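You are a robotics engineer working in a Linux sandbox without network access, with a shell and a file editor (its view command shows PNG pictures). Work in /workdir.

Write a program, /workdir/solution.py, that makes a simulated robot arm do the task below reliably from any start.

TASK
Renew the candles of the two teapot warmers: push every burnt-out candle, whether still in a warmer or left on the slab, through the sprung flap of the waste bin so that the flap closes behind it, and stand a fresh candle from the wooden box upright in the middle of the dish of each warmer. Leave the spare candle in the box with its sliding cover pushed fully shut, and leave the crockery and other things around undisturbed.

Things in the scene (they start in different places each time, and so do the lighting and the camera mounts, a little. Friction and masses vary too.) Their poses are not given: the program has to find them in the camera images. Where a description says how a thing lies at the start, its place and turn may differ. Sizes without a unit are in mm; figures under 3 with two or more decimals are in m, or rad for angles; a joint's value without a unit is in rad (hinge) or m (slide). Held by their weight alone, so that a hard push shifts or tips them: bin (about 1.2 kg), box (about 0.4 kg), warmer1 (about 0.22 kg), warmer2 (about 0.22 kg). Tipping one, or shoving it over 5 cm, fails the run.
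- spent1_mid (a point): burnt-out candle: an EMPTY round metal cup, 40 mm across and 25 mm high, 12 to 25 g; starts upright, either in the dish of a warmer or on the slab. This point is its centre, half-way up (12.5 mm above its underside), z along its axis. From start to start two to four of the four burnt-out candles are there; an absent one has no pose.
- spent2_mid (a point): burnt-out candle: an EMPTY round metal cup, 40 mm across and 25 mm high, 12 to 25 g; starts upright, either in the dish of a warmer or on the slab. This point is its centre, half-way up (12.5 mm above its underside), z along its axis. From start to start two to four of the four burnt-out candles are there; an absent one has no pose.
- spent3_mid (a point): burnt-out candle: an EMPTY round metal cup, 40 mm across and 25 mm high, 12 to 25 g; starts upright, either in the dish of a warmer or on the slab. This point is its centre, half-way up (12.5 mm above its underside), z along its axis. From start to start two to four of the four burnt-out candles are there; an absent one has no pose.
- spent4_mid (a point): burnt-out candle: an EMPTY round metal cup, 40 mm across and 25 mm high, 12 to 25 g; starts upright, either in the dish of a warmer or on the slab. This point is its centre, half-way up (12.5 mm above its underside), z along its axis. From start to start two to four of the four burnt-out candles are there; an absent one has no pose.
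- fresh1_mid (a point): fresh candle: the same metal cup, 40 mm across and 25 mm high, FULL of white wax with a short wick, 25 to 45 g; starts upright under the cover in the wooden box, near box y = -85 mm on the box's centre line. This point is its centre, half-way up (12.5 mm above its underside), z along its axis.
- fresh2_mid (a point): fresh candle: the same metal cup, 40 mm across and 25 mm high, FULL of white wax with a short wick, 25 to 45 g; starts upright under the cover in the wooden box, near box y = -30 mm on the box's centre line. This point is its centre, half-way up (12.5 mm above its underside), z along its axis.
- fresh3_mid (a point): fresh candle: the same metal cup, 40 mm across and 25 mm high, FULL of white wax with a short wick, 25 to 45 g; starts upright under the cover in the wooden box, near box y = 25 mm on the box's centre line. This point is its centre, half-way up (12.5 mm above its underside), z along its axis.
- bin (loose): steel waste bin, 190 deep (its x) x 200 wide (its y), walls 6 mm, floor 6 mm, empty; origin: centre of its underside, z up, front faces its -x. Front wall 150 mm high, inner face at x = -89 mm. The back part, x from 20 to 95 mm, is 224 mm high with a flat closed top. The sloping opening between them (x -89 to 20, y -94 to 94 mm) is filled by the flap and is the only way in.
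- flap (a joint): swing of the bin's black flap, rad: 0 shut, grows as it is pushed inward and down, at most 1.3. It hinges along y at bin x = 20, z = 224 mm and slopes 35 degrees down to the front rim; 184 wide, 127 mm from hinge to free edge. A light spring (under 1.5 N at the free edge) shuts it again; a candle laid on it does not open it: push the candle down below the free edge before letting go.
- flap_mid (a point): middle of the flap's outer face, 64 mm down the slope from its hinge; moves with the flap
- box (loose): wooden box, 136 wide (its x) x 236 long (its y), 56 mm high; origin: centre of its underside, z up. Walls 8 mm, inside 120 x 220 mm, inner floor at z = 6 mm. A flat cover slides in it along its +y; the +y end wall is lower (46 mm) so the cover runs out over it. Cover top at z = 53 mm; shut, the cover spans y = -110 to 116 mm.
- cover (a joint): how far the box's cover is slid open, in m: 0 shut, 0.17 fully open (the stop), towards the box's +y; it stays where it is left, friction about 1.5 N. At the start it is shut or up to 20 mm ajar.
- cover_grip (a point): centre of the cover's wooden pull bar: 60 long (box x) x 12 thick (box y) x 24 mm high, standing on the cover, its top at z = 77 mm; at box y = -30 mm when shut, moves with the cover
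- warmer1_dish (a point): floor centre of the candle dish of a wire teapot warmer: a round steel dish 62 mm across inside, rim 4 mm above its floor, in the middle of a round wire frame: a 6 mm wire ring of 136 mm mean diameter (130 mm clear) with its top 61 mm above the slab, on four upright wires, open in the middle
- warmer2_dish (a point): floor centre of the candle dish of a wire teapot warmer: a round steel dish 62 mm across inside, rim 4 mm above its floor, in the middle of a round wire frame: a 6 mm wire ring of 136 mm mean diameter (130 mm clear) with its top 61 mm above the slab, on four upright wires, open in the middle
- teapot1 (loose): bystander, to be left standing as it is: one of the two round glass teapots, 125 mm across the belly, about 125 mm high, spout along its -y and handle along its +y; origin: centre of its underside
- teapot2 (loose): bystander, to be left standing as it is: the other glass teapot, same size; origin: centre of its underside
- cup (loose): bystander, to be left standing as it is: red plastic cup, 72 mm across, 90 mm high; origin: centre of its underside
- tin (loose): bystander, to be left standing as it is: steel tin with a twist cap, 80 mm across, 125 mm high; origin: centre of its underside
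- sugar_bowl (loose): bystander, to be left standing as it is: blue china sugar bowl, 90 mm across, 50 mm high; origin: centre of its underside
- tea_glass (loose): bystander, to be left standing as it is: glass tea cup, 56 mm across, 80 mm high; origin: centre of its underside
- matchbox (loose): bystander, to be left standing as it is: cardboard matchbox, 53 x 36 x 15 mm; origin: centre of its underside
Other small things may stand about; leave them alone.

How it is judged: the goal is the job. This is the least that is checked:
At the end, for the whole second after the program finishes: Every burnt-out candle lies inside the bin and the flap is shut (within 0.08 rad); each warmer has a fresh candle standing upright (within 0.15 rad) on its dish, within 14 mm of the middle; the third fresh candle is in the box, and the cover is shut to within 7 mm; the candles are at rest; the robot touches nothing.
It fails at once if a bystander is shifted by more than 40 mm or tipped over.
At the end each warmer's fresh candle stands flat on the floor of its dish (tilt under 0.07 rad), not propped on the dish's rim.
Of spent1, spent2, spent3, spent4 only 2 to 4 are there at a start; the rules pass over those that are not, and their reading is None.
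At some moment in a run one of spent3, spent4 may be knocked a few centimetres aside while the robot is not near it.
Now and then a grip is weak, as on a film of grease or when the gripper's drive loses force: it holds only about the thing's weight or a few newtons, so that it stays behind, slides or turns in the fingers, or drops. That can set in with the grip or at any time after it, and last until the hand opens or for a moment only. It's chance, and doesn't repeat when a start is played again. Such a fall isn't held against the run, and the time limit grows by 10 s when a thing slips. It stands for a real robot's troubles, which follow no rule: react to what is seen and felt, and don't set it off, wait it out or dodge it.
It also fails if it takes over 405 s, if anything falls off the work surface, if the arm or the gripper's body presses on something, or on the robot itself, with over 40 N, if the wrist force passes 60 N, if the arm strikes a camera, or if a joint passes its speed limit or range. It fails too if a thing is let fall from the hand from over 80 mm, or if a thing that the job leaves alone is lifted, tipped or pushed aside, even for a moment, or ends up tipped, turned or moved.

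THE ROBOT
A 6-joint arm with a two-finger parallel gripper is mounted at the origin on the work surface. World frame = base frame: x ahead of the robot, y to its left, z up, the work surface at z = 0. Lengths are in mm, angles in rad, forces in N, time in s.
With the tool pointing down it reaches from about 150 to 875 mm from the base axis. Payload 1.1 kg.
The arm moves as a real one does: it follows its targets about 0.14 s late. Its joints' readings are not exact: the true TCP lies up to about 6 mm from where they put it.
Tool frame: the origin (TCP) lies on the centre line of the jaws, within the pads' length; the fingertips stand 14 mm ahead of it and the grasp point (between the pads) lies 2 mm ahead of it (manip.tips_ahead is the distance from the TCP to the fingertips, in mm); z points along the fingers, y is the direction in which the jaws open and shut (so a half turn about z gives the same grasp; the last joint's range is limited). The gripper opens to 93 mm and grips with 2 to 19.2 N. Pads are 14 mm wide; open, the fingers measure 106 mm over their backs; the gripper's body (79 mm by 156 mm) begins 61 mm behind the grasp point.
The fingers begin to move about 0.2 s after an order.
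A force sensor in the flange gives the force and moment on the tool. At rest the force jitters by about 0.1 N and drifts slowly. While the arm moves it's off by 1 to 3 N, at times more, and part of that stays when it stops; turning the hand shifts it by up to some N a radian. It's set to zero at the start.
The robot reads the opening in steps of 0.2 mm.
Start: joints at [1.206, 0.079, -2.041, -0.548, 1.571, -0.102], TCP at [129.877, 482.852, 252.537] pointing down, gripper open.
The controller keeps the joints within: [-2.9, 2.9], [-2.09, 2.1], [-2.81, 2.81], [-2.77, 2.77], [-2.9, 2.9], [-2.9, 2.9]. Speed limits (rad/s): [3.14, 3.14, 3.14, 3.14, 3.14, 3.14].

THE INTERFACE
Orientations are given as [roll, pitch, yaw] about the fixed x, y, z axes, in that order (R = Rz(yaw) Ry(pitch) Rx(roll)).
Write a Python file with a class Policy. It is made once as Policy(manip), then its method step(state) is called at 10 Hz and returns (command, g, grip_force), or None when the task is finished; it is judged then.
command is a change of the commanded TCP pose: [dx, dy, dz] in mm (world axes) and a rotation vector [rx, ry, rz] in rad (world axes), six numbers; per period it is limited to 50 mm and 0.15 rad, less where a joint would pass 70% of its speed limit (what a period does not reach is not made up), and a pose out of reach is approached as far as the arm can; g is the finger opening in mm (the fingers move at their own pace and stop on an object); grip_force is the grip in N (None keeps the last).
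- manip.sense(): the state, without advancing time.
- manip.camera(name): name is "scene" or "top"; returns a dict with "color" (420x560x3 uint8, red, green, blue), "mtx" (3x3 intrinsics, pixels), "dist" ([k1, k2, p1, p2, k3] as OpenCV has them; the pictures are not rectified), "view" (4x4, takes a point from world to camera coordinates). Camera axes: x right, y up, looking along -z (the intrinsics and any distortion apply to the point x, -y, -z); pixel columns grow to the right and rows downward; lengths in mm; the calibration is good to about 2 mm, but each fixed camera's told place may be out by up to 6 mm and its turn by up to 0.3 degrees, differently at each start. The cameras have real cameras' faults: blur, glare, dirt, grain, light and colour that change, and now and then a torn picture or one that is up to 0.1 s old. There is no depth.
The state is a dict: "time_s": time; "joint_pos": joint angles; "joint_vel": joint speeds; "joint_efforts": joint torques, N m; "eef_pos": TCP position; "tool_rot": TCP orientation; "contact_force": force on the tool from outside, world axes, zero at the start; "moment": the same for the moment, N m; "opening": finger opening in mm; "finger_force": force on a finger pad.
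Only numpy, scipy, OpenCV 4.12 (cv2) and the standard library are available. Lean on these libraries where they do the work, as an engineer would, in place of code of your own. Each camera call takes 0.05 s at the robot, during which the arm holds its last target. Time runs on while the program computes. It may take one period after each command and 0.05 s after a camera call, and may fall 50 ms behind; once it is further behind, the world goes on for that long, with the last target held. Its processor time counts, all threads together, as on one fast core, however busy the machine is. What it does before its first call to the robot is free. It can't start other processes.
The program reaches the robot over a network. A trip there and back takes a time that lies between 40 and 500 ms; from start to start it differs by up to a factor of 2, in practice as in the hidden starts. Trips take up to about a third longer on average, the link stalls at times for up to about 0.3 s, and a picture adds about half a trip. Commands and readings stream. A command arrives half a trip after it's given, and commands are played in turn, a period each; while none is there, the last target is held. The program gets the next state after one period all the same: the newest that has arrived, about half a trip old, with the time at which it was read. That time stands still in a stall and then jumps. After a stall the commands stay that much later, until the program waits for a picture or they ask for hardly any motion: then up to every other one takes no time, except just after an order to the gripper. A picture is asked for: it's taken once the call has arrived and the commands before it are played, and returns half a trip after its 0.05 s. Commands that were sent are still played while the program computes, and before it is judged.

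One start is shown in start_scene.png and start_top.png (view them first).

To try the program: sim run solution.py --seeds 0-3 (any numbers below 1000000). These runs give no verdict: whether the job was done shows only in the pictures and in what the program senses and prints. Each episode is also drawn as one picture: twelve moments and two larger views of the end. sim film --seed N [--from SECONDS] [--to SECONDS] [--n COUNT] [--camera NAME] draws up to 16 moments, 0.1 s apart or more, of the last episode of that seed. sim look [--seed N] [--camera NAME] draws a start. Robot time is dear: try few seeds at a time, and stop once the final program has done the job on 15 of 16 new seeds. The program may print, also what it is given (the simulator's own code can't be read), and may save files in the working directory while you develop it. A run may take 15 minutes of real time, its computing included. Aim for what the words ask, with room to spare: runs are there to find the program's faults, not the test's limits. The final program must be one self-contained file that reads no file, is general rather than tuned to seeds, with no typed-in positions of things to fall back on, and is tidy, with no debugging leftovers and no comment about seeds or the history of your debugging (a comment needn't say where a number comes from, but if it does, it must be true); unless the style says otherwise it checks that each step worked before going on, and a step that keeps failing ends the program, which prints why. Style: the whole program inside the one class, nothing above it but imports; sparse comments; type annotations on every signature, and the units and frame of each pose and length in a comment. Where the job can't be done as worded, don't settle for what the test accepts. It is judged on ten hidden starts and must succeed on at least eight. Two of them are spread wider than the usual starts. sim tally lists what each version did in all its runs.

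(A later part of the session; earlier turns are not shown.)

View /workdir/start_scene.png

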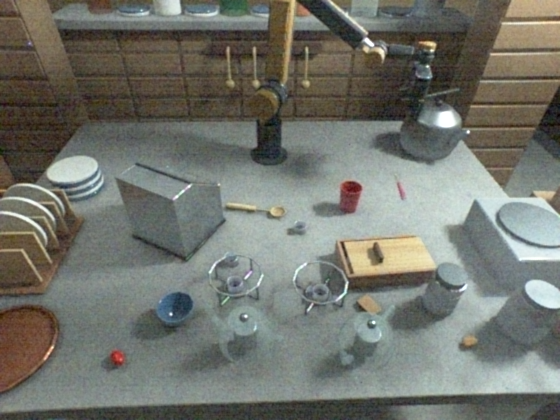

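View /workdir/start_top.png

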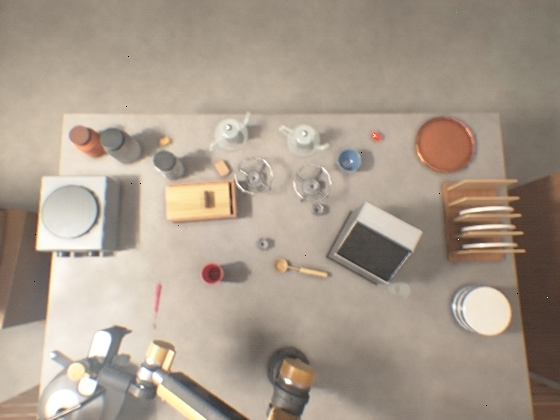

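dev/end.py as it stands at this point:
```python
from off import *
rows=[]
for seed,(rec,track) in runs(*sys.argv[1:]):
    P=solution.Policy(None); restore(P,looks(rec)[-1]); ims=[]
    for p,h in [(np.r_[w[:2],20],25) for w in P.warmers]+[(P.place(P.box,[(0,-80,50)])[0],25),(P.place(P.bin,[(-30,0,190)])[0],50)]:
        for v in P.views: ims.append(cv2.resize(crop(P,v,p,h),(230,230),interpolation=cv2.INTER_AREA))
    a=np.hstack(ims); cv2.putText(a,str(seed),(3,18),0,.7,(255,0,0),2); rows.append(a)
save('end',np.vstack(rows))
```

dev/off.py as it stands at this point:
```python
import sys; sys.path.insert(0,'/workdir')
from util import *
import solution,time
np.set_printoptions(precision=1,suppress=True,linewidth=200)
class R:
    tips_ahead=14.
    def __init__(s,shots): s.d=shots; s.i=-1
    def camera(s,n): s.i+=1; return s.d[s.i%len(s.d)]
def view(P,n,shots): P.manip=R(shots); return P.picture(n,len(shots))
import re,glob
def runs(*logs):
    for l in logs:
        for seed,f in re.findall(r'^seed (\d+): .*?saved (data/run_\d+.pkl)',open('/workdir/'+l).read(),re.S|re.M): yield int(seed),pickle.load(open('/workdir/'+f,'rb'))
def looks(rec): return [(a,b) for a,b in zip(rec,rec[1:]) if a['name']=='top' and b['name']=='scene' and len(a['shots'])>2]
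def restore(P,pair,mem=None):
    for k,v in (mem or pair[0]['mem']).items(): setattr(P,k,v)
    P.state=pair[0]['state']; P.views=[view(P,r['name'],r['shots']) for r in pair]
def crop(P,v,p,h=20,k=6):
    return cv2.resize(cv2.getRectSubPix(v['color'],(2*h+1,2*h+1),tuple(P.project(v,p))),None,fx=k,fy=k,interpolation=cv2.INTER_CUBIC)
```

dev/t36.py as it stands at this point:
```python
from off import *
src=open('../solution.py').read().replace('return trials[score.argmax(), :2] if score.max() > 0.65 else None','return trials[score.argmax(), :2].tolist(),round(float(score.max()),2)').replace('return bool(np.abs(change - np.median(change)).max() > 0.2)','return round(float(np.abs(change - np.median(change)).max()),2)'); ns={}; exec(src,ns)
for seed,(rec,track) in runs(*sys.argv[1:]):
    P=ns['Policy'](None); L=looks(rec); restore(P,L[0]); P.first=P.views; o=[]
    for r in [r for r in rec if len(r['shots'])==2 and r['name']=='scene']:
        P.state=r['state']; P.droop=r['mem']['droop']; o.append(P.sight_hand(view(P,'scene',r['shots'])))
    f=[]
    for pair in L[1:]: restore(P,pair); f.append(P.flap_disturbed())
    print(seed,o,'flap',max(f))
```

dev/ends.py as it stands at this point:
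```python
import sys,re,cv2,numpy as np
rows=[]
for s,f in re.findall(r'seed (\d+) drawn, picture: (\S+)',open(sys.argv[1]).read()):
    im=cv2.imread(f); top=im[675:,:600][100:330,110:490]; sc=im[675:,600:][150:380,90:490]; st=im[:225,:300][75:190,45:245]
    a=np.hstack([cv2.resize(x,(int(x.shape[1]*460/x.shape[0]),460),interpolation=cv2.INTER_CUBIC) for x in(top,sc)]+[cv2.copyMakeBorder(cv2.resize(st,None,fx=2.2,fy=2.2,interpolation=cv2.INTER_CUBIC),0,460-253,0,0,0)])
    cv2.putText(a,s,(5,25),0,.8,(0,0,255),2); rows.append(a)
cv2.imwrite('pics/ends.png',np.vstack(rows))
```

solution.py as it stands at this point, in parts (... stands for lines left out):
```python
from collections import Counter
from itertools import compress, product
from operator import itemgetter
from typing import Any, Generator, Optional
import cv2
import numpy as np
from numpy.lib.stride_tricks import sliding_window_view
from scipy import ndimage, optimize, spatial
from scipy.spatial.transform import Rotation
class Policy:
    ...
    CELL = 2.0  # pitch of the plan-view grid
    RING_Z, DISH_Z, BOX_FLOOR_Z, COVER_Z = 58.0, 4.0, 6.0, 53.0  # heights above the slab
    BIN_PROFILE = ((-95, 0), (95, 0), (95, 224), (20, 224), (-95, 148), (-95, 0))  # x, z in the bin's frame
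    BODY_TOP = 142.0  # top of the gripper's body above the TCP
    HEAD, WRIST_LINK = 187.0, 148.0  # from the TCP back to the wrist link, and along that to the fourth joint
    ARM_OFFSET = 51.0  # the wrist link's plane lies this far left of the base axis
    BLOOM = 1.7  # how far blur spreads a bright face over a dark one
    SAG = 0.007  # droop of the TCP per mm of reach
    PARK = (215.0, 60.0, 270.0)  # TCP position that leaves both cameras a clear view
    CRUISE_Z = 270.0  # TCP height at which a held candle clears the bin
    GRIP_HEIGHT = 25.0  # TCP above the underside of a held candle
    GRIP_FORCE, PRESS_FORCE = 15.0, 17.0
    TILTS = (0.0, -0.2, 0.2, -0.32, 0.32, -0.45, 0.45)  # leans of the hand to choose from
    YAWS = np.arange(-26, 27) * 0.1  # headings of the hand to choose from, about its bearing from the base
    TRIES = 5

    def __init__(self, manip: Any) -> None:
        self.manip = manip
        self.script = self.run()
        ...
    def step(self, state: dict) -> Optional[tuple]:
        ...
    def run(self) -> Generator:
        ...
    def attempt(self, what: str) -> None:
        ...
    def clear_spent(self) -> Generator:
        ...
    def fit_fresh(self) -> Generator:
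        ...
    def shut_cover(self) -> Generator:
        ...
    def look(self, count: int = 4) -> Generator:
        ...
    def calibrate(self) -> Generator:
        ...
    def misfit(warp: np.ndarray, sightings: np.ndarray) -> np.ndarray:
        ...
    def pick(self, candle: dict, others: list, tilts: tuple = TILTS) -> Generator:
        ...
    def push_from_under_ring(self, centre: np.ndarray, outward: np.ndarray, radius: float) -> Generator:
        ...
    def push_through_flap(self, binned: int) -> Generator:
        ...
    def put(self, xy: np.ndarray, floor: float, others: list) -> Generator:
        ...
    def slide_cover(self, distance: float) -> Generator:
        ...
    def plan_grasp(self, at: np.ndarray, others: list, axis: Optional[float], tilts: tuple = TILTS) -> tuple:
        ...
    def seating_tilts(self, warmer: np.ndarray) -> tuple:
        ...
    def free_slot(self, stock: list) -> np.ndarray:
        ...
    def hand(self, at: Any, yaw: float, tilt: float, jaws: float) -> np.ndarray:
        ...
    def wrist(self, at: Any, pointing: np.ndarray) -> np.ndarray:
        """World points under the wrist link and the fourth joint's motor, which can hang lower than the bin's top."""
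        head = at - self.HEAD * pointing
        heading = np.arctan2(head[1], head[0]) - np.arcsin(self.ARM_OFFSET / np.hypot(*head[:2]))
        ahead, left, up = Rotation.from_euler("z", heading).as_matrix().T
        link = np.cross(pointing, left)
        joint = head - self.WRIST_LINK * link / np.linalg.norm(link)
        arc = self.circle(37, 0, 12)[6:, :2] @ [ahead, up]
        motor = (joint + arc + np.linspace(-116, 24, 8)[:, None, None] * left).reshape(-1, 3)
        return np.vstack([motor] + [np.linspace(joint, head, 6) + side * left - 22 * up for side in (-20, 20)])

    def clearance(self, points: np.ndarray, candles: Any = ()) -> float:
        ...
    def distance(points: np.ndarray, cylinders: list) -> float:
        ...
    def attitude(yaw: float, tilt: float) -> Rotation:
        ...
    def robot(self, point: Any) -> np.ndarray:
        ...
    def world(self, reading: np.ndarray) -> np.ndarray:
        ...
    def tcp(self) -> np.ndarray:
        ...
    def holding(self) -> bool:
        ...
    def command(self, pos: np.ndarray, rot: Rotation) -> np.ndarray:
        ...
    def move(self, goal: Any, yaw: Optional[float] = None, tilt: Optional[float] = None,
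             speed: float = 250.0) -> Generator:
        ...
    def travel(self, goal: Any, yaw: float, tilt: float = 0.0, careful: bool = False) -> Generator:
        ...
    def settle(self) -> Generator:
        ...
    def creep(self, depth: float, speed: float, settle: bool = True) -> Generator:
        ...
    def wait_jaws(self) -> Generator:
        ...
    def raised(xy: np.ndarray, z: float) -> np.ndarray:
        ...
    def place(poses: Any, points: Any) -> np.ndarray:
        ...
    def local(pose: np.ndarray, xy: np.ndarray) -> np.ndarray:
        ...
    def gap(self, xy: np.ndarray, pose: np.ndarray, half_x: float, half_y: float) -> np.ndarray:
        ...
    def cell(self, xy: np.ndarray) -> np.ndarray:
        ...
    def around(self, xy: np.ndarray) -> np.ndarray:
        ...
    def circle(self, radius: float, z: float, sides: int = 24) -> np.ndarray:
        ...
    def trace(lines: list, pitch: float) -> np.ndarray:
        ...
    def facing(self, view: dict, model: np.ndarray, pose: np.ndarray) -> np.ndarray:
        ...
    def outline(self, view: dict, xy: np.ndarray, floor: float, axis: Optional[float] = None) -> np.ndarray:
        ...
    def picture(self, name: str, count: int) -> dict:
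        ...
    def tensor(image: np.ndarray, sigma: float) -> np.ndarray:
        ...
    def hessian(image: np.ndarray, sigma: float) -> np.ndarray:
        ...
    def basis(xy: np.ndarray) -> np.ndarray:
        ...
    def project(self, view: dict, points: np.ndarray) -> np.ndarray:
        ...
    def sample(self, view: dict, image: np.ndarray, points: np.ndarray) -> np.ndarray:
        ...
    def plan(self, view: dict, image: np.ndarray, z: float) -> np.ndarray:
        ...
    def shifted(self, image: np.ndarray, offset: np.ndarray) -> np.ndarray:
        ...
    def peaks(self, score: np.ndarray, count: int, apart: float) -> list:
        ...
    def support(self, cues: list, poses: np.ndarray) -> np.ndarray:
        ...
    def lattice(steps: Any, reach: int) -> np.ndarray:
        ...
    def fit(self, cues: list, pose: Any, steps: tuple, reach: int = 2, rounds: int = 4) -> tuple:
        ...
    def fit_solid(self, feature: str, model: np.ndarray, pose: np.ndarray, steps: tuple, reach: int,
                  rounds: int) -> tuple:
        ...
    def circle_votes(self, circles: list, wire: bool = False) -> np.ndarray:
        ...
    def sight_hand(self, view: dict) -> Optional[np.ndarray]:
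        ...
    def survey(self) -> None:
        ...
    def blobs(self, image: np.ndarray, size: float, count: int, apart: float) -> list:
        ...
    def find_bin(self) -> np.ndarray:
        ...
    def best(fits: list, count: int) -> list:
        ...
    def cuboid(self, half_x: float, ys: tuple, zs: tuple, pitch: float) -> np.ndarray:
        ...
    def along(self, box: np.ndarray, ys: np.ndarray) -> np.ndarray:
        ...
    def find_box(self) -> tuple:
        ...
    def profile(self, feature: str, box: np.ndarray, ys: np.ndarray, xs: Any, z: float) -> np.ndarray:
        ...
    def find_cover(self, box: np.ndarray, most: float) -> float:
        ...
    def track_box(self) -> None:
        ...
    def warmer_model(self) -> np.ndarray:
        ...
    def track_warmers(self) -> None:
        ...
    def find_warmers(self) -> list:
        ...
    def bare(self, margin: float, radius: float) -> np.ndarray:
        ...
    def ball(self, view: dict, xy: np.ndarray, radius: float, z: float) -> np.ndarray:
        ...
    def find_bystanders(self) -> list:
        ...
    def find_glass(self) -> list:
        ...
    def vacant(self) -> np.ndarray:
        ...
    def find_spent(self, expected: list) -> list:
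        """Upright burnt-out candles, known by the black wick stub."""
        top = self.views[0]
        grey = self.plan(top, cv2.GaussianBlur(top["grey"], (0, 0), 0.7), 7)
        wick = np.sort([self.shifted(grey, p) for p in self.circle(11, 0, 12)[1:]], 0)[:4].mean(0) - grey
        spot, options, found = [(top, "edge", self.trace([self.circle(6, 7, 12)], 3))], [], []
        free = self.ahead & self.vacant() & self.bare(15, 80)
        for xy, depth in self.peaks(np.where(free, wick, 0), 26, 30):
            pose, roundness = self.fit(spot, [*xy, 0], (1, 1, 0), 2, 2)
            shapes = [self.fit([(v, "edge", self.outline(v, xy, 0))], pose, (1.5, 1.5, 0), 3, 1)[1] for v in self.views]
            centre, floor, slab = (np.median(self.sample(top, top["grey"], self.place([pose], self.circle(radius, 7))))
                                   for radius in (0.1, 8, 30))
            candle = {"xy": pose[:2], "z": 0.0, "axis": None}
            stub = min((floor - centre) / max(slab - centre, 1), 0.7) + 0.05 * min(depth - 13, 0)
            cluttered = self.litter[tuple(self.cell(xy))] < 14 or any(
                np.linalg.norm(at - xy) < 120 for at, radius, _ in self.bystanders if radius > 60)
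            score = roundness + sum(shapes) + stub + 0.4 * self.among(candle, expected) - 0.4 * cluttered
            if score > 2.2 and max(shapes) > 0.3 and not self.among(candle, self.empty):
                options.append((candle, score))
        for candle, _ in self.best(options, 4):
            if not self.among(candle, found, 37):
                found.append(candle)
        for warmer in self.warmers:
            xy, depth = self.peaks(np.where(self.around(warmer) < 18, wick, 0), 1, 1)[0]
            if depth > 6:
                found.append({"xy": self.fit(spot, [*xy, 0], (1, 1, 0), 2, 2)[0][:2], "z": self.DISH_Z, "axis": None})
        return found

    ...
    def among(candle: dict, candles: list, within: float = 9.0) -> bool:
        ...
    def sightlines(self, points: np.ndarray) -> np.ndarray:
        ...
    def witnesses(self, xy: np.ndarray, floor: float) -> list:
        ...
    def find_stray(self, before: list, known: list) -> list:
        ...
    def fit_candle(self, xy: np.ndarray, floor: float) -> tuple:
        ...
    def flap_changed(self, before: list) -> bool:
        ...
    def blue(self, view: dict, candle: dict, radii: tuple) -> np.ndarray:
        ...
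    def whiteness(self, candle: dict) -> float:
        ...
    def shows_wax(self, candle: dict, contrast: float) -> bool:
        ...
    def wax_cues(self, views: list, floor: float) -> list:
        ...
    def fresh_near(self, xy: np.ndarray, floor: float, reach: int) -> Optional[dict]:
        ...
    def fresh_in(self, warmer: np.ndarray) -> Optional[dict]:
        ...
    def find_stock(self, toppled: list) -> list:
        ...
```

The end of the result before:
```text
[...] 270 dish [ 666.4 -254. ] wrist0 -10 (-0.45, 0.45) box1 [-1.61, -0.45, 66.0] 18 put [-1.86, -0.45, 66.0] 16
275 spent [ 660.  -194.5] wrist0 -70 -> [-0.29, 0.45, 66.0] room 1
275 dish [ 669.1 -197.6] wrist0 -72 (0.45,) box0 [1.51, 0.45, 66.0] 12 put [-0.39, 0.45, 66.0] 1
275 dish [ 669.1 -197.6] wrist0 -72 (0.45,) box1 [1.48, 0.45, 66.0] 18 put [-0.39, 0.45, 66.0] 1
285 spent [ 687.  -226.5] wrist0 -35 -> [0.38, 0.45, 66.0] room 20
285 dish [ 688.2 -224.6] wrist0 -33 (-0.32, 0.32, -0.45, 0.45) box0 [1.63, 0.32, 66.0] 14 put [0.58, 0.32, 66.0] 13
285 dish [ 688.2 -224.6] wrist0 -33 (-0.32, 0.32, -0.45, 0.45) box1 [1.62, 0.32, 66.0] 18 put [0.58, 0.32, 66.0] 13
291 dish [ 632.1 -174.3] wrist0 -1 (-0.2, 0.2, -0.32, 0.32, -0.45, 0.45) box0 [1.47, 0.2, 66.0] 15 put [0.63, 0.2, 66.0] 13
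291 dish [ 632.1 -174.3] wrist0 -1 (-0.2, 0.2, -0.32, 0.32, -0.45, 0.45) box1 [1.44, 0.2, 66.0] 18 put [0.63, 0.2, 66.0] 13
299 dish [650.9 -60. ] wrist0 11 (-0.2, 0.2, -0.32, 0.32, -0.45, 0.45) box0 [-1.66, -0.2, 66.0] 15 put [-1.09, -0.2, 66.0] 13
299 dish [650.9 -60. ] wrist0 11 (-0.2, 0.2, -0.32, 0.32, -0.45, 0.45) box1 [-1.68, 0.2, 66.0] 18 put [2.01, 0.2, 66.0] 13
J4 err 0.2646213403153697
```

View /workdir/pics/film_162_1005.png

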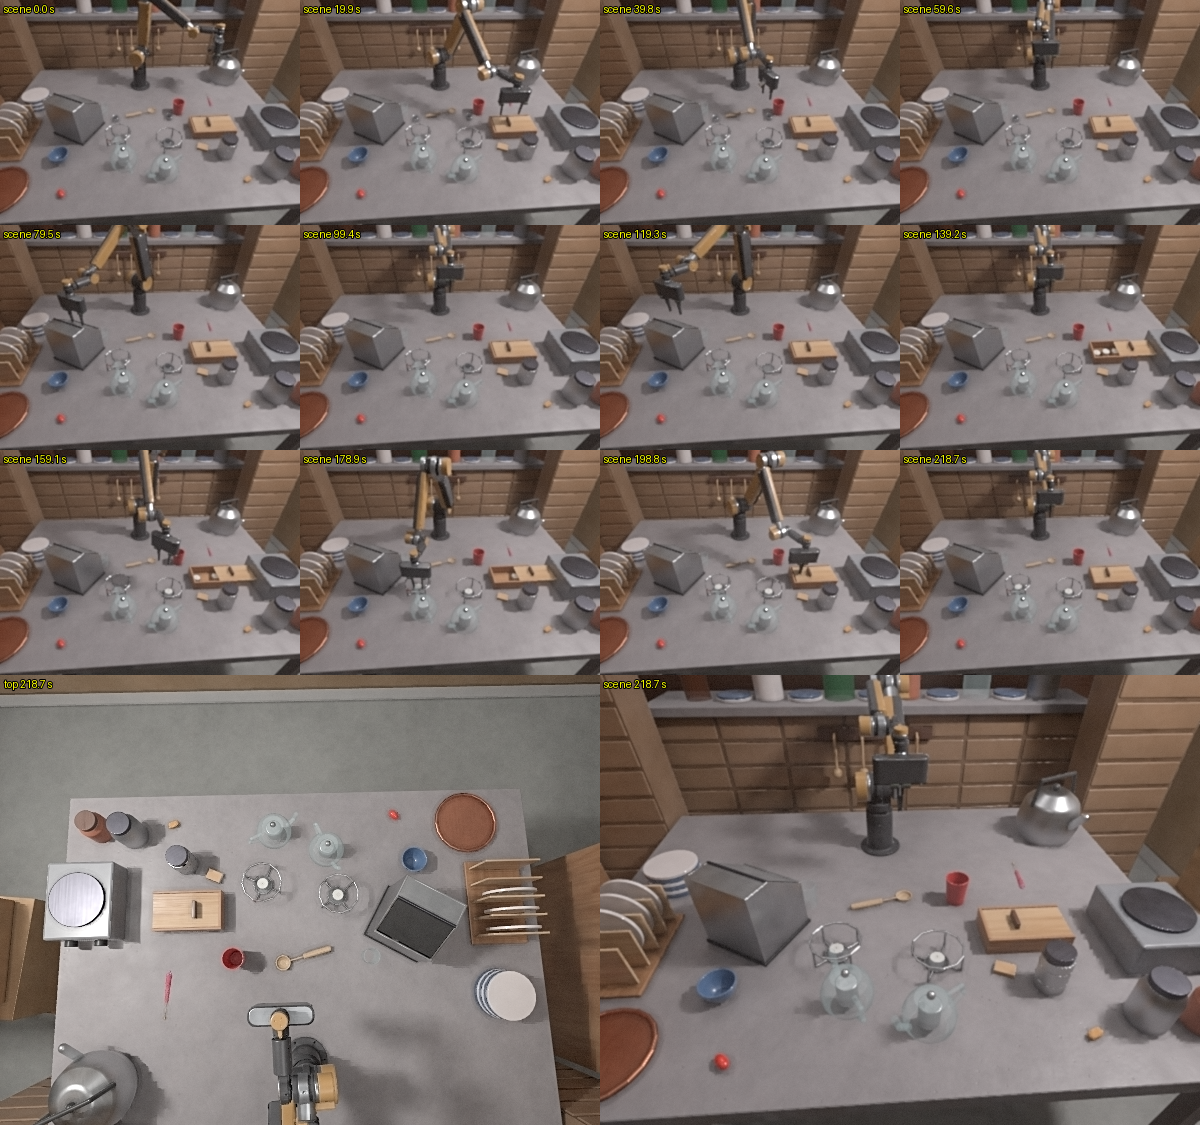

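```bash
cd /workdir && sed -i 's/-0.45, 0.45)  # leans/-0.45, 0.45, -0.58, 0.58)  # leans/; s/self.circle(37, 0, 12)/self.circle(35, 0, 12)/' solution.py && cd dev && OMP_NUM_THREADS=1 python3 t39.py '[1007,275,270,285]'; cd ..; sim run dev/dbg.py --seeds 1005,1007,275,264 2>&1 | tee r9.log | grep -v -e 'pick True' -e slide_cover -e sight_hand -e survey; cd dev; python3 end.py r9.log
```

View /workdir/pics/end.png

```text
1007 spent [ 619.5 -235.5] wrist0 -61 -> [-0.46, 0.45, 66.0] room 5
1007 dish [ 618.4 -236.5] wrist0 -61 (-0.58, 0.58) box0 [-1.64, -0.58, 66.0] 11 put [-2.27, -0.58, 66.0] 9
1007 dish [ 618.4 -236.5] wrist0 -61 (-0.58, 0.58) box1 [1.54, 0.58, 66.0] 17 put [0.03, 0.58, 66.0] 9
1007 [(29, -61), (40, -51), (50, -31), (60, -11), (70, 9), (80, 29)]
275 spent [ 660.  -194.5] wrist0 -66 -> [0.51, 0.58, 66.0] room 7
275 dish [ 669.1 -197.6] wrist0 -72 (-0.58, 0.58) box0 [1.51, 0.58, 66.0] 11 put [0.51, 0.58, 66.0] 9
275 dish [ 669.1 -197.6] wrist0 -72 (-0.58, 0.58) box1 [1.48, 0.58, 66.0] 18 put [0.51, 0.58, 66.0] 9
270 spent [ 663.  -251.5] wrist0 1 -> [0.64, 0.32, 66.0] room 14
270 dish [ 666.4 -254. ] wrist0 -5 (-0.45, 0.45) box0 [1.5, 0.45, 66.0] 12 put [0.44, 0.45, 66.0] 20
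270 dish [ 666.4 -254. ] wrist0 -5 (-0.45, 0.45) box1 [-1.61, -0.45, 66.0] 18 put [-1.76, -0.45, 66.0] 16
285 spent [ 687.  -226.5] wrist0 -32 -> [0.58, 0.32, 66.0] room 12
285 dish [ 688.2 -224.6] wrist0 -32 (-0.32, 0.32, -0.45, 0.45) box0 [1.63, 0.32, 66.0] 14 put [0.58, 0.32, 66.0] 14
285 dish [ 688.2 -224.6] wrist0 -32 (-0.32, 0.32, -0.45, 0.45) box1 [1.62, 0.32, 66.0] 18 put [0.58, 0.32, 66.0] 14
J4 err 0.2646213403153697
seed 1005: ran (203.81 s, 11.79 s of it while the program computed)
  peaks (forces smoothed over 0.04 s; joint_speed as a share of its limit): {'wrist_N': 19.98, 'joint_speed': 0.46}
  printed:
    26.3 find_spent [([400.0, 167.5], 0.0, None), ([395.5, -162.0], 0.0, None), ([607.0, 128.0], 4.0, None)]
    33.1 find_spent [([400.5, 167.5], 0.0, None), ([395.0, -159.5], 0.0, None), ([607.0, 128.0], 4.0, None)]
    33.1 grasp [400.5 167.5  25. ] [2.4, 0.0, 66.0] room 19
    56.5 push_through_flap True open 61.9
    59.0 find_spent [([397.0, -159.0], 0.0, None), ([607.0, 128.5], 4.0, None)]
    59.0 grasp [ 397. -159.   25.] [-0.38, 0.0, 66.0] room 19
    78.8 push_through_flap True open 61.9
    81.3 find_spent [([606.5, 126.5], 4.0, None)]
    81.3 grasp [606.5 126.5  29. ] [0.61, 0.0, 66.0] room 18
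    103.3 push_through_flap True open 61.9
    105.7 find_spent []
    123.2 box [[512.98, 392.5, -0.0], 126.0]
    123.2 find_stock [([511.8, 362.5], 6.0, None), ([517.6, 306.5], 6.0, None)]
    123.2 grasp [511.8 362.5  31. ] [-1.08, 0.0, 66.0] room 19
    134.5 grasp [608.3 133.4  29. ] [-0.98, 0.0, 66.0] room 22
    142.8 put True open 54.0
    145.2 box [[512.98, 392.5, -0.0], 126.0]
    145.2 fresh_in ([609.2, 133.6], 4.0, None)
    145.2 find_stock [([517.1, 307.5], 6.0, None)]
    145.2 grasp [517.1 307.5  31. ] [-1.56, 0.0, 66.0] room 13
    156.9 grasp [ 559.  -134.1   29. ] [-0.14, 0.0, 66.0] room 22
    166.4 put True open 54.0
    168.9 box [[512.98, 392.0, -0.0], 126.5]
    168.9 fresh_in ([607.7, 133.5], 4.0, None)
    168.9 fresh_in ([557.4, -133.6], 4.0, None)
    186.7 box [[512.98, 392.0, -0.0], 4.5]
    199.6 box [[512.98, 392.0, -0.0], -0.5]
    Done: burnt-out candles binned, both warmers renewed, cover shut.
    saved data/run_1799229796638917764.pkl
seed 1007: ran (221.36 s, 12.46 s of it while the program computed)
  peaks (forces smoothed over 0.04 s; joint_speed as a share of its limit): {'wrist_N': 19.73, 'joint_speed': 0.49}
  printed:
    30.1 find_spent [([505.0, -12.5], 0.0, None), ([464.5, 87.5], 0.0, None), ([665.5, -74.0], 4.0, None), ([619.0, -238.5], 4.0, None)]
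    37.2 find_spent [([505.0, -12.5], 0.0, None), ([416.5, 53.5], 0.0, None), ([665.5, -74.0], 4.0, None), ([619.0, -238.5], 4.0, None)]
    37.2 grasp [505.  -12.5  25. ] [-0.02, 0.0, 66.0] room 56
    58.7 push_through_flap True open 61.9
    60.9 find_spent [([417.0, 55.0], 0.0, None), ([665.0, -74.5], 4.0, None), ([619.0, -238.5], 4.0, None)]
    60.9 grasp [417.  55.  25.] [-0.27, 0.0, 66.0] room 50
    82.0 push_through_flap True open 61.9
    84.2 find_spent [([665.0, -74.5], 4.0, None), ([619.0, -238.5], 4.0, None)]
    84.2 grasp [665.  -74.5  29. ] [-0.01, 0.0, 66.0] room 18
    106.5 push_through_flap True open 61.9
    108.8 find_spent [([619.0, -238.5], 4.0, None)]
    108.8 grasp [ 619.  -238.5   29. ] [-0.47, 0.45, 66.0] room 5
    131.1 push_through_flap True open 61.9
    133.3 find_spent []
    150.6 box [[586.72, 235.49, -0.08], 131.0]
    150.6 find_stock [([587.8, 208.8], 6.0, None), ([579.1, 154.9], 6.0, None)]
    150.6 grasp [587.8 208.8  31. ] [0.94, 0.0, 66.0] room 17
    162.7 grasp [665.2 -69.9  29. ] [0.7, 0.0, 66.0] room 22
    171.5 put True open 54.0
    174.2 box [[586.72, 235.49, -0.08], 131.0]
    174.2 fresh_in ([666.2, -68.4], 4.0, None)
    174.2 find_stock [([578.6, 154.9], 6.0, None)]
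    174.2 grasp [578.6 154.9  31. ] [-1.64, -0.58, 66.0] room 15
    186.3 grasp [ 618.1 -239.5   29. ] [-2.17, -0.58, 66.0] room 9
    195.2 put True open 54.0
    198.5 box [[586.72, 235.49, -0.08], 131.0]
    198.5 fresh_in ([666.2, -68.4], 4.0, None)
    198.5 fresh_in ([618.3, -238.6], 4.0, None)
    216.5 box [[586.39, 231.0, -0.08], 0.0]
    Done: burnt-out candles binned, both warmers renewed, cover shut.
    saved data/run_1799229812797456211.pkl
seed 275: ran (237.89 s, 33.25 s of it while the program computed)
  peaks (forces smoothed over 0.04 s; joint_speed as a share of its limit): {'wrist_N': 15.36, 'joint_speed': 0.48}
  printed:
    41.5 find_spent [([426.0, -38.0], 0.0, None), ([428.0, -107.5], 0.0, None), ([667.5, -199.5], 4.0, None)]
    59.5 find_spent [([426.0, -38.5], 0.0, None), ([428.0, -107.5], 0.0, None), ([667.5, -199.0], 4.0, None)]
    59.5 grasp [426.  -38.5  25. ] [-0.69, 0.0, 66.0] room 19
    80.7 push_through_flap True open 61.9
    82.9 find_spent [([428.0, -107.5], 0.0, None), ([667.5, -199.0], 4.0, None)]
    82.9 grasp [ 428.  -107.5   25. ] [-0.55, 0.0, 66.0] room 20
    94.9 pick False open 0.6
    96.9 find_spent [([428.0, -107.5], 0.0, None), ([667.5, -199.0], 4.0, None)]
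    96.9 grasp [ 428.  -107.5   25. ] [-0.55, 0.0, 66.0] room 20
    117.9 push_through_flap True open 61.9
    120.1 find_spent [([667.5, -199.5], 4.0, None)]
    120.1 grasp [ 667.5 -199.5   29. ] [0.51, 0.58, 66.0] room 9
    142.6 push_through_flap True open 61.9
    144.8 find_spent []
    163.1 box [[471.02, 401.52, -0.08], 139.5]
    163.1 find_stock [([468.3, 375.1], 6.0, None), ([472.5, 314.1], 6.0, None)]
    163.1 grasp [468.3 375.1  31. ] [1.48, 0.58, 66.0] room 17
    175.2 grasp [ 672.8 -200.9   29. ] [0.51, 0.58, 66.0] room 9
    185.8 put True open 54.0
    189.1 box [[471.02, 401.52, -0.08], 139.5]
    189.1 fresh_in ([673.7, -199.4], 4.0, None)
    189.1 find_stock [([472.5, 314.1], 6.0, None)]
    189.1 grasp [472.5 314.1  31. ] [1.49, 0.0, 66.0] room 10
    201.3 grasp [649.6 -32.5  29. ] [1.95, 0.0, 66.0] room 22
    210.6 put True open 54.0
    213.8 box [[471.06, 402.02, -0.08], 139.0]
    213.8 fresh_in ([673.2, -198.9], 4.0, None)
    213.8 fresh_in ([648.3, -30.9], 4.0, None)
    233.0 box [[470.66, 397.03, -0.08], 0.0]
    Done: burnt-out candles binned, both warmers renewed, cover shut.
    saved data/run_1799229837956083741.pkl
seed 264: ran (196.17 s, 12.0 s of it while the program computed)
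  peaks (forces smoothed over 0.04 s; joint_speed as a share of its limit): {'wrist_N': 17.62, 'joint_speed': 0.44}
  printed:
    30.9 find_spent [([544.0, -90.0], 0.0, None), ([679.5, -217.5], 4.0, None)]
    38.9 find_spent [([581.5, -119.5], 0.0, None), ([679.5, -217.5], 4.0, None)]
    38.9 grasp [ 581.5 -119.5   25. ] [-0.0, 0.0, 66.0] room 40
    60.7 push_through_flap True open 61.9
    63.2 find_spent [([679.5, -217.5], 4.0, None)]
    63.2 grasp [ 679.5 -217.5   29. ] [0.29, 0.2, 66.0] room 18
    85.8 push_through_flap True open 61.9
    88.3 find_spent []
    106.8 box [[575.86, 349.01, 0.08], 132.5]
    106.8 find_stock [([581.1, 322.3], 6.0, None), ([597.1, 270.0], 6.0, None)]
    106.8 grasp [581.1 322.3  31. ] [-0.89, 0.0, 66.0] room 18
    119.3 pick False open 0.4
    122.2 box [[575.86, 349.01, 0.08], 132.0]
    122.2 find_stock [([579.1, 321.1], 6.0, None), ([597.1, 270.0], 6.0, None)]
    122.2 grasp [579.1 321.1  31. ] [-0.89, 0.0, 66.0] room 20
    134.6 grasp [662.9  36.5  29. ] [-0.04, 0.0, 66.0] room 22
    143.4 put True open 54.0
    146.1 box [[575.86, 349.01, 0.08], 132.5]
    146.1 fresh_in ([663.5, 36.5], 4.0, None)
    146.1 find_stock [([596.6, 270.0], 6.0, None)]
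    146.1 grasp [596.6 270.   31. ] [-1.18, -0.2, 54.0] room 10
    158.6 grasp [ 682.2 -220.5   29. ] [-2.11, -0.2, 66.0] room 21
    168.7 put True open 54.0
    171.8 box [[575.9, 348.52, 0.08], 132.5]
    171.8 fresh_in ([663.5, 36.5], 4.0, None)
    171.8 fresh_in ([682.3, -220.0], 4.0, None)
    191.1 box [[576.25, 344.03, 0.08], -0.5]
    Done: burnt-out candles binned, both warmers renewed, cover shut.
    saved data/run_1799229790080684035.pkl
seed 264 drawn, picture: /workdir/pics/film_168_264.png
seed 275 drawn, picture: /workdir/pics/film_168_275.png
seed 1005 drawn, picture: /workdir/pics/film_168_1005.png
seed 1007 drawn, picture: /workdir/pics/film_168_1007.png
4 run
```

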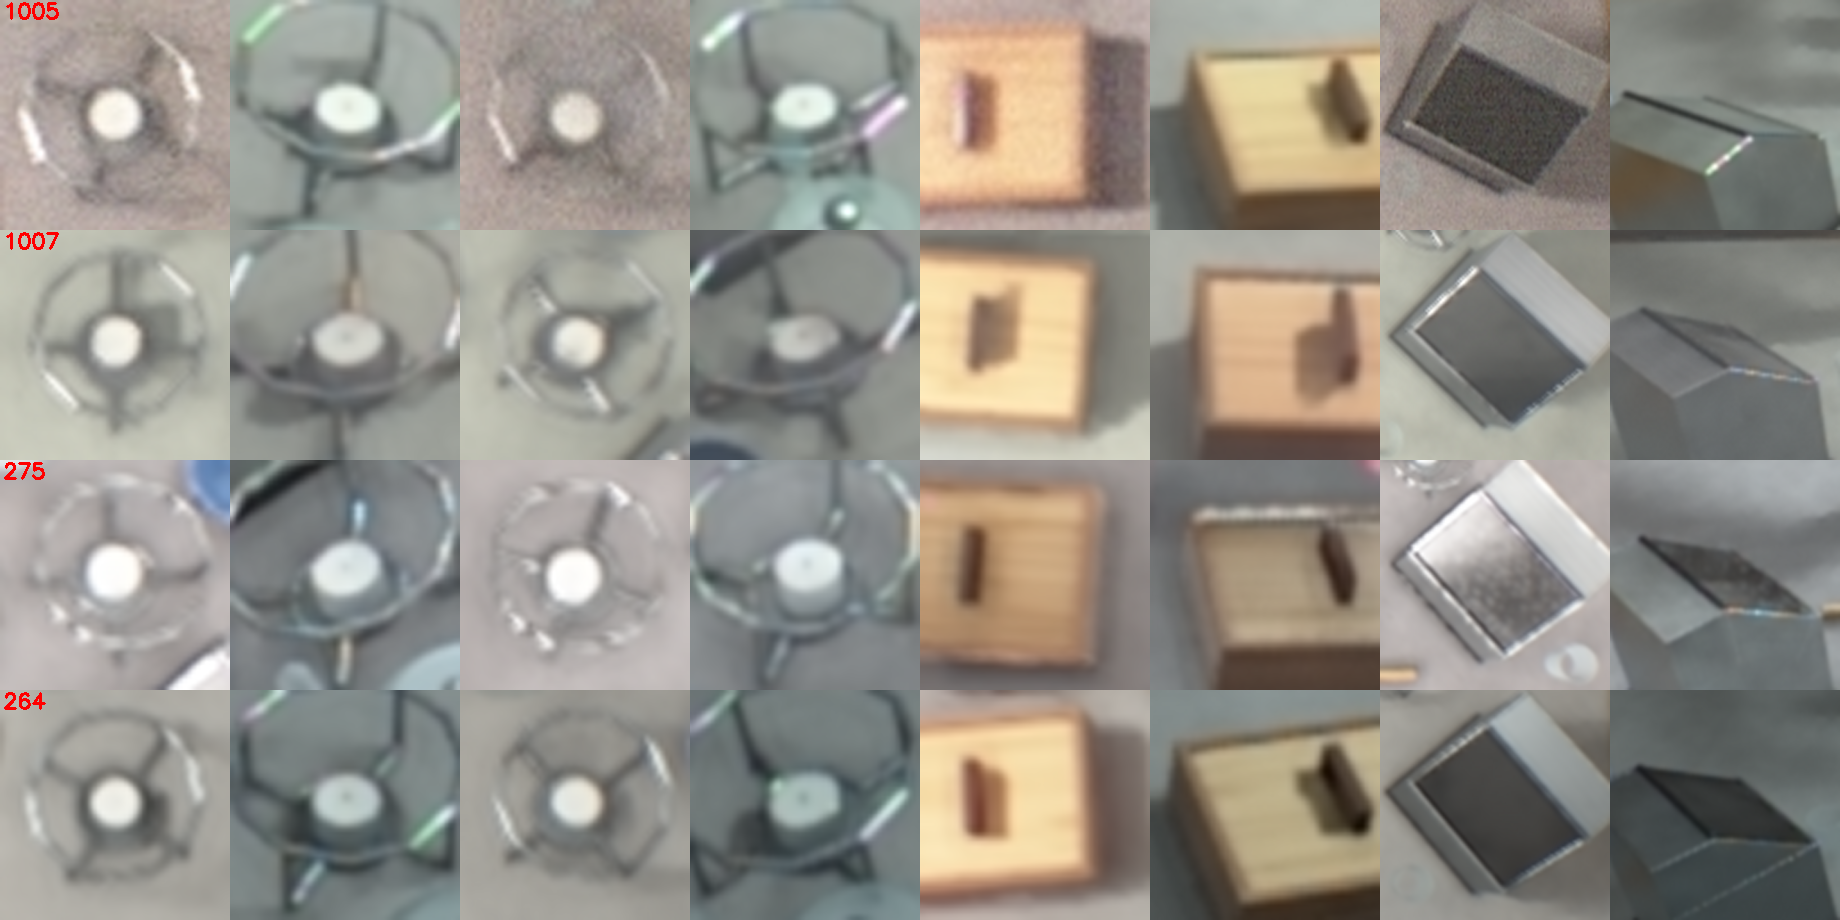

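```bash
cd /workdir/dev; cat > t40.py <<'E'
from off import *
src=open('../solution.py').read()
def ins(before,code):
    global src
    assert src.count(before)==1,before
    ind=re.search(r'( *)'+re.escape(before),src).group(1); src=src.replace(before,code+'\n'+ind+before)
ins('if score > 2.2 and',"self.o.append((score,depth,roundness,*shapes,stub,pose[:2]))")
ins('if depth > 6:',"self.d.append(round(depth,1))")
ns={}; exec(src,ns); ims=[]; D=[]
for seed,(rec,track) in runs(*sys.argv[1:]):
    L=looks(rec); P=ns['Policy'](None); restore(P,L[0],L[1][0]['mem']); P.survey(); d=[]
    for pair in L:
        if pair[0]['mem']['slide']>60 or pair[0]['t']>135: break
        P.views=[view(P,r['name'],r['shots']) for r in pair]; P.o=[]; P.d=d; P.find_spent([])
        for o in P.o:
            if 1.85<o[0]<2.6:
                a=np.hstack([crop(P,v,np.r_[o[6],12],14,5) for v in P.views]); cv2.putText(a,'%d s%.2f d%.0f %.1f %.1f %.1f %.1f'%(seed,*o[:6]),(2,14),0,.45,(255,0,0),1); ims.append((o[0],a))
    print(seed,max([a for a in d if a<12]+[0]),min([a for a in d if a>=12]+[99]))
ims.sort(key=lambda a:-a[0]); save('o0',grid([a for _,a in ims[:48]],6))
E
python3 t40.py r9.log r8.log r7.log r5.log r2.log
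```

View /workdir/pics/o0.png

```text
1005 0.7 26.6
1007 0.0 22.8
275 0.0 47.7
264 0.0 30.1
273 0.0 22.7
203 0.0 99
209 0.0 33.3
275 0.0 47.9
203 0.0 99
228 0.0 37.6
239 0.0 44.8
241 2.5 35.0
273 0.0 19.4
226 0.0 34.2
100 0.0 34.6
101 0.0 37.2
102 0.0 26.7
103 0.0 47.4
1 2.4 32.5
2 0.8 30.0
9 0.0 44.3
11 0.0 26.1
```

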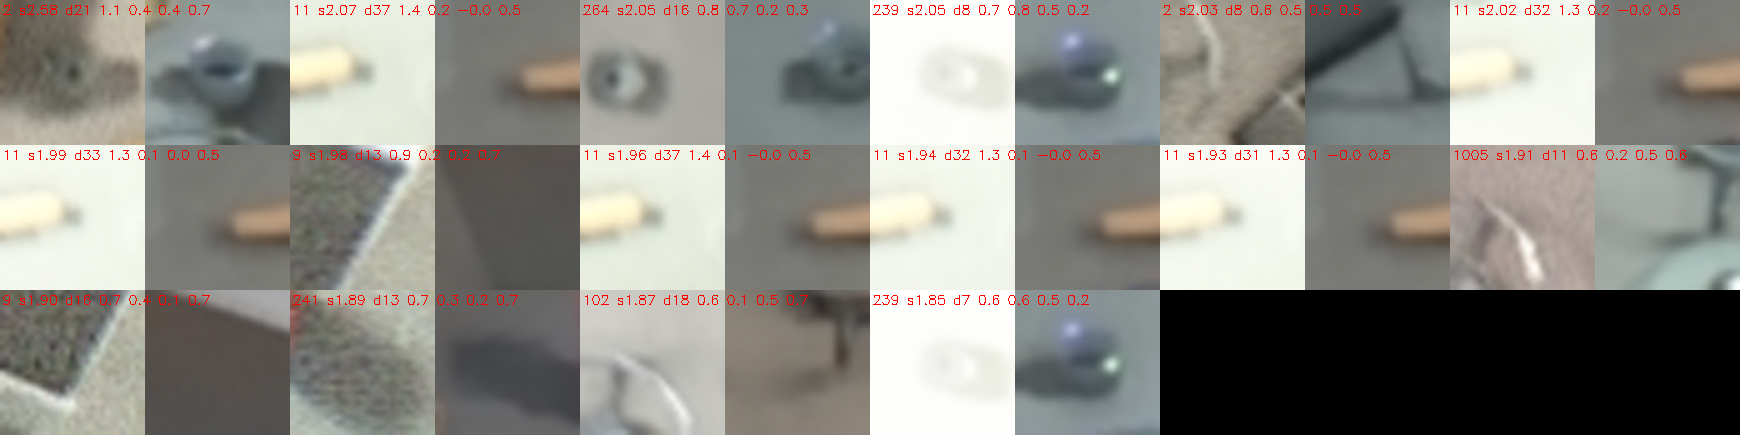

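View /workdir/pics/film_150_239.png

```bash
cd /workdir; python3 - <<'E'
import re,cv2,numpy as np
ims=[]
for l in('r5.log','r7.log','r8.log','r9.log'):
    for s,f in re.findall(r'seed (\d+) drawn, picture: (\S+)',open(l).read()):
        a=cv2.imread(f)[675:,:600][100:340,110:490].copy(); cv2.putText(a,l[:2]+' '+s,(3,15),0,.5,(0,0,255),1); ims.append(a)
while len(ims)%5: ims.append(ims[0]*0)
cv2.imwrite('pics/ends.png',np.vstack([np.hstack(ims[i:i+5]) for i in range(0,len(ims),5)]))
E
```

View /workdir/pics/ends.png

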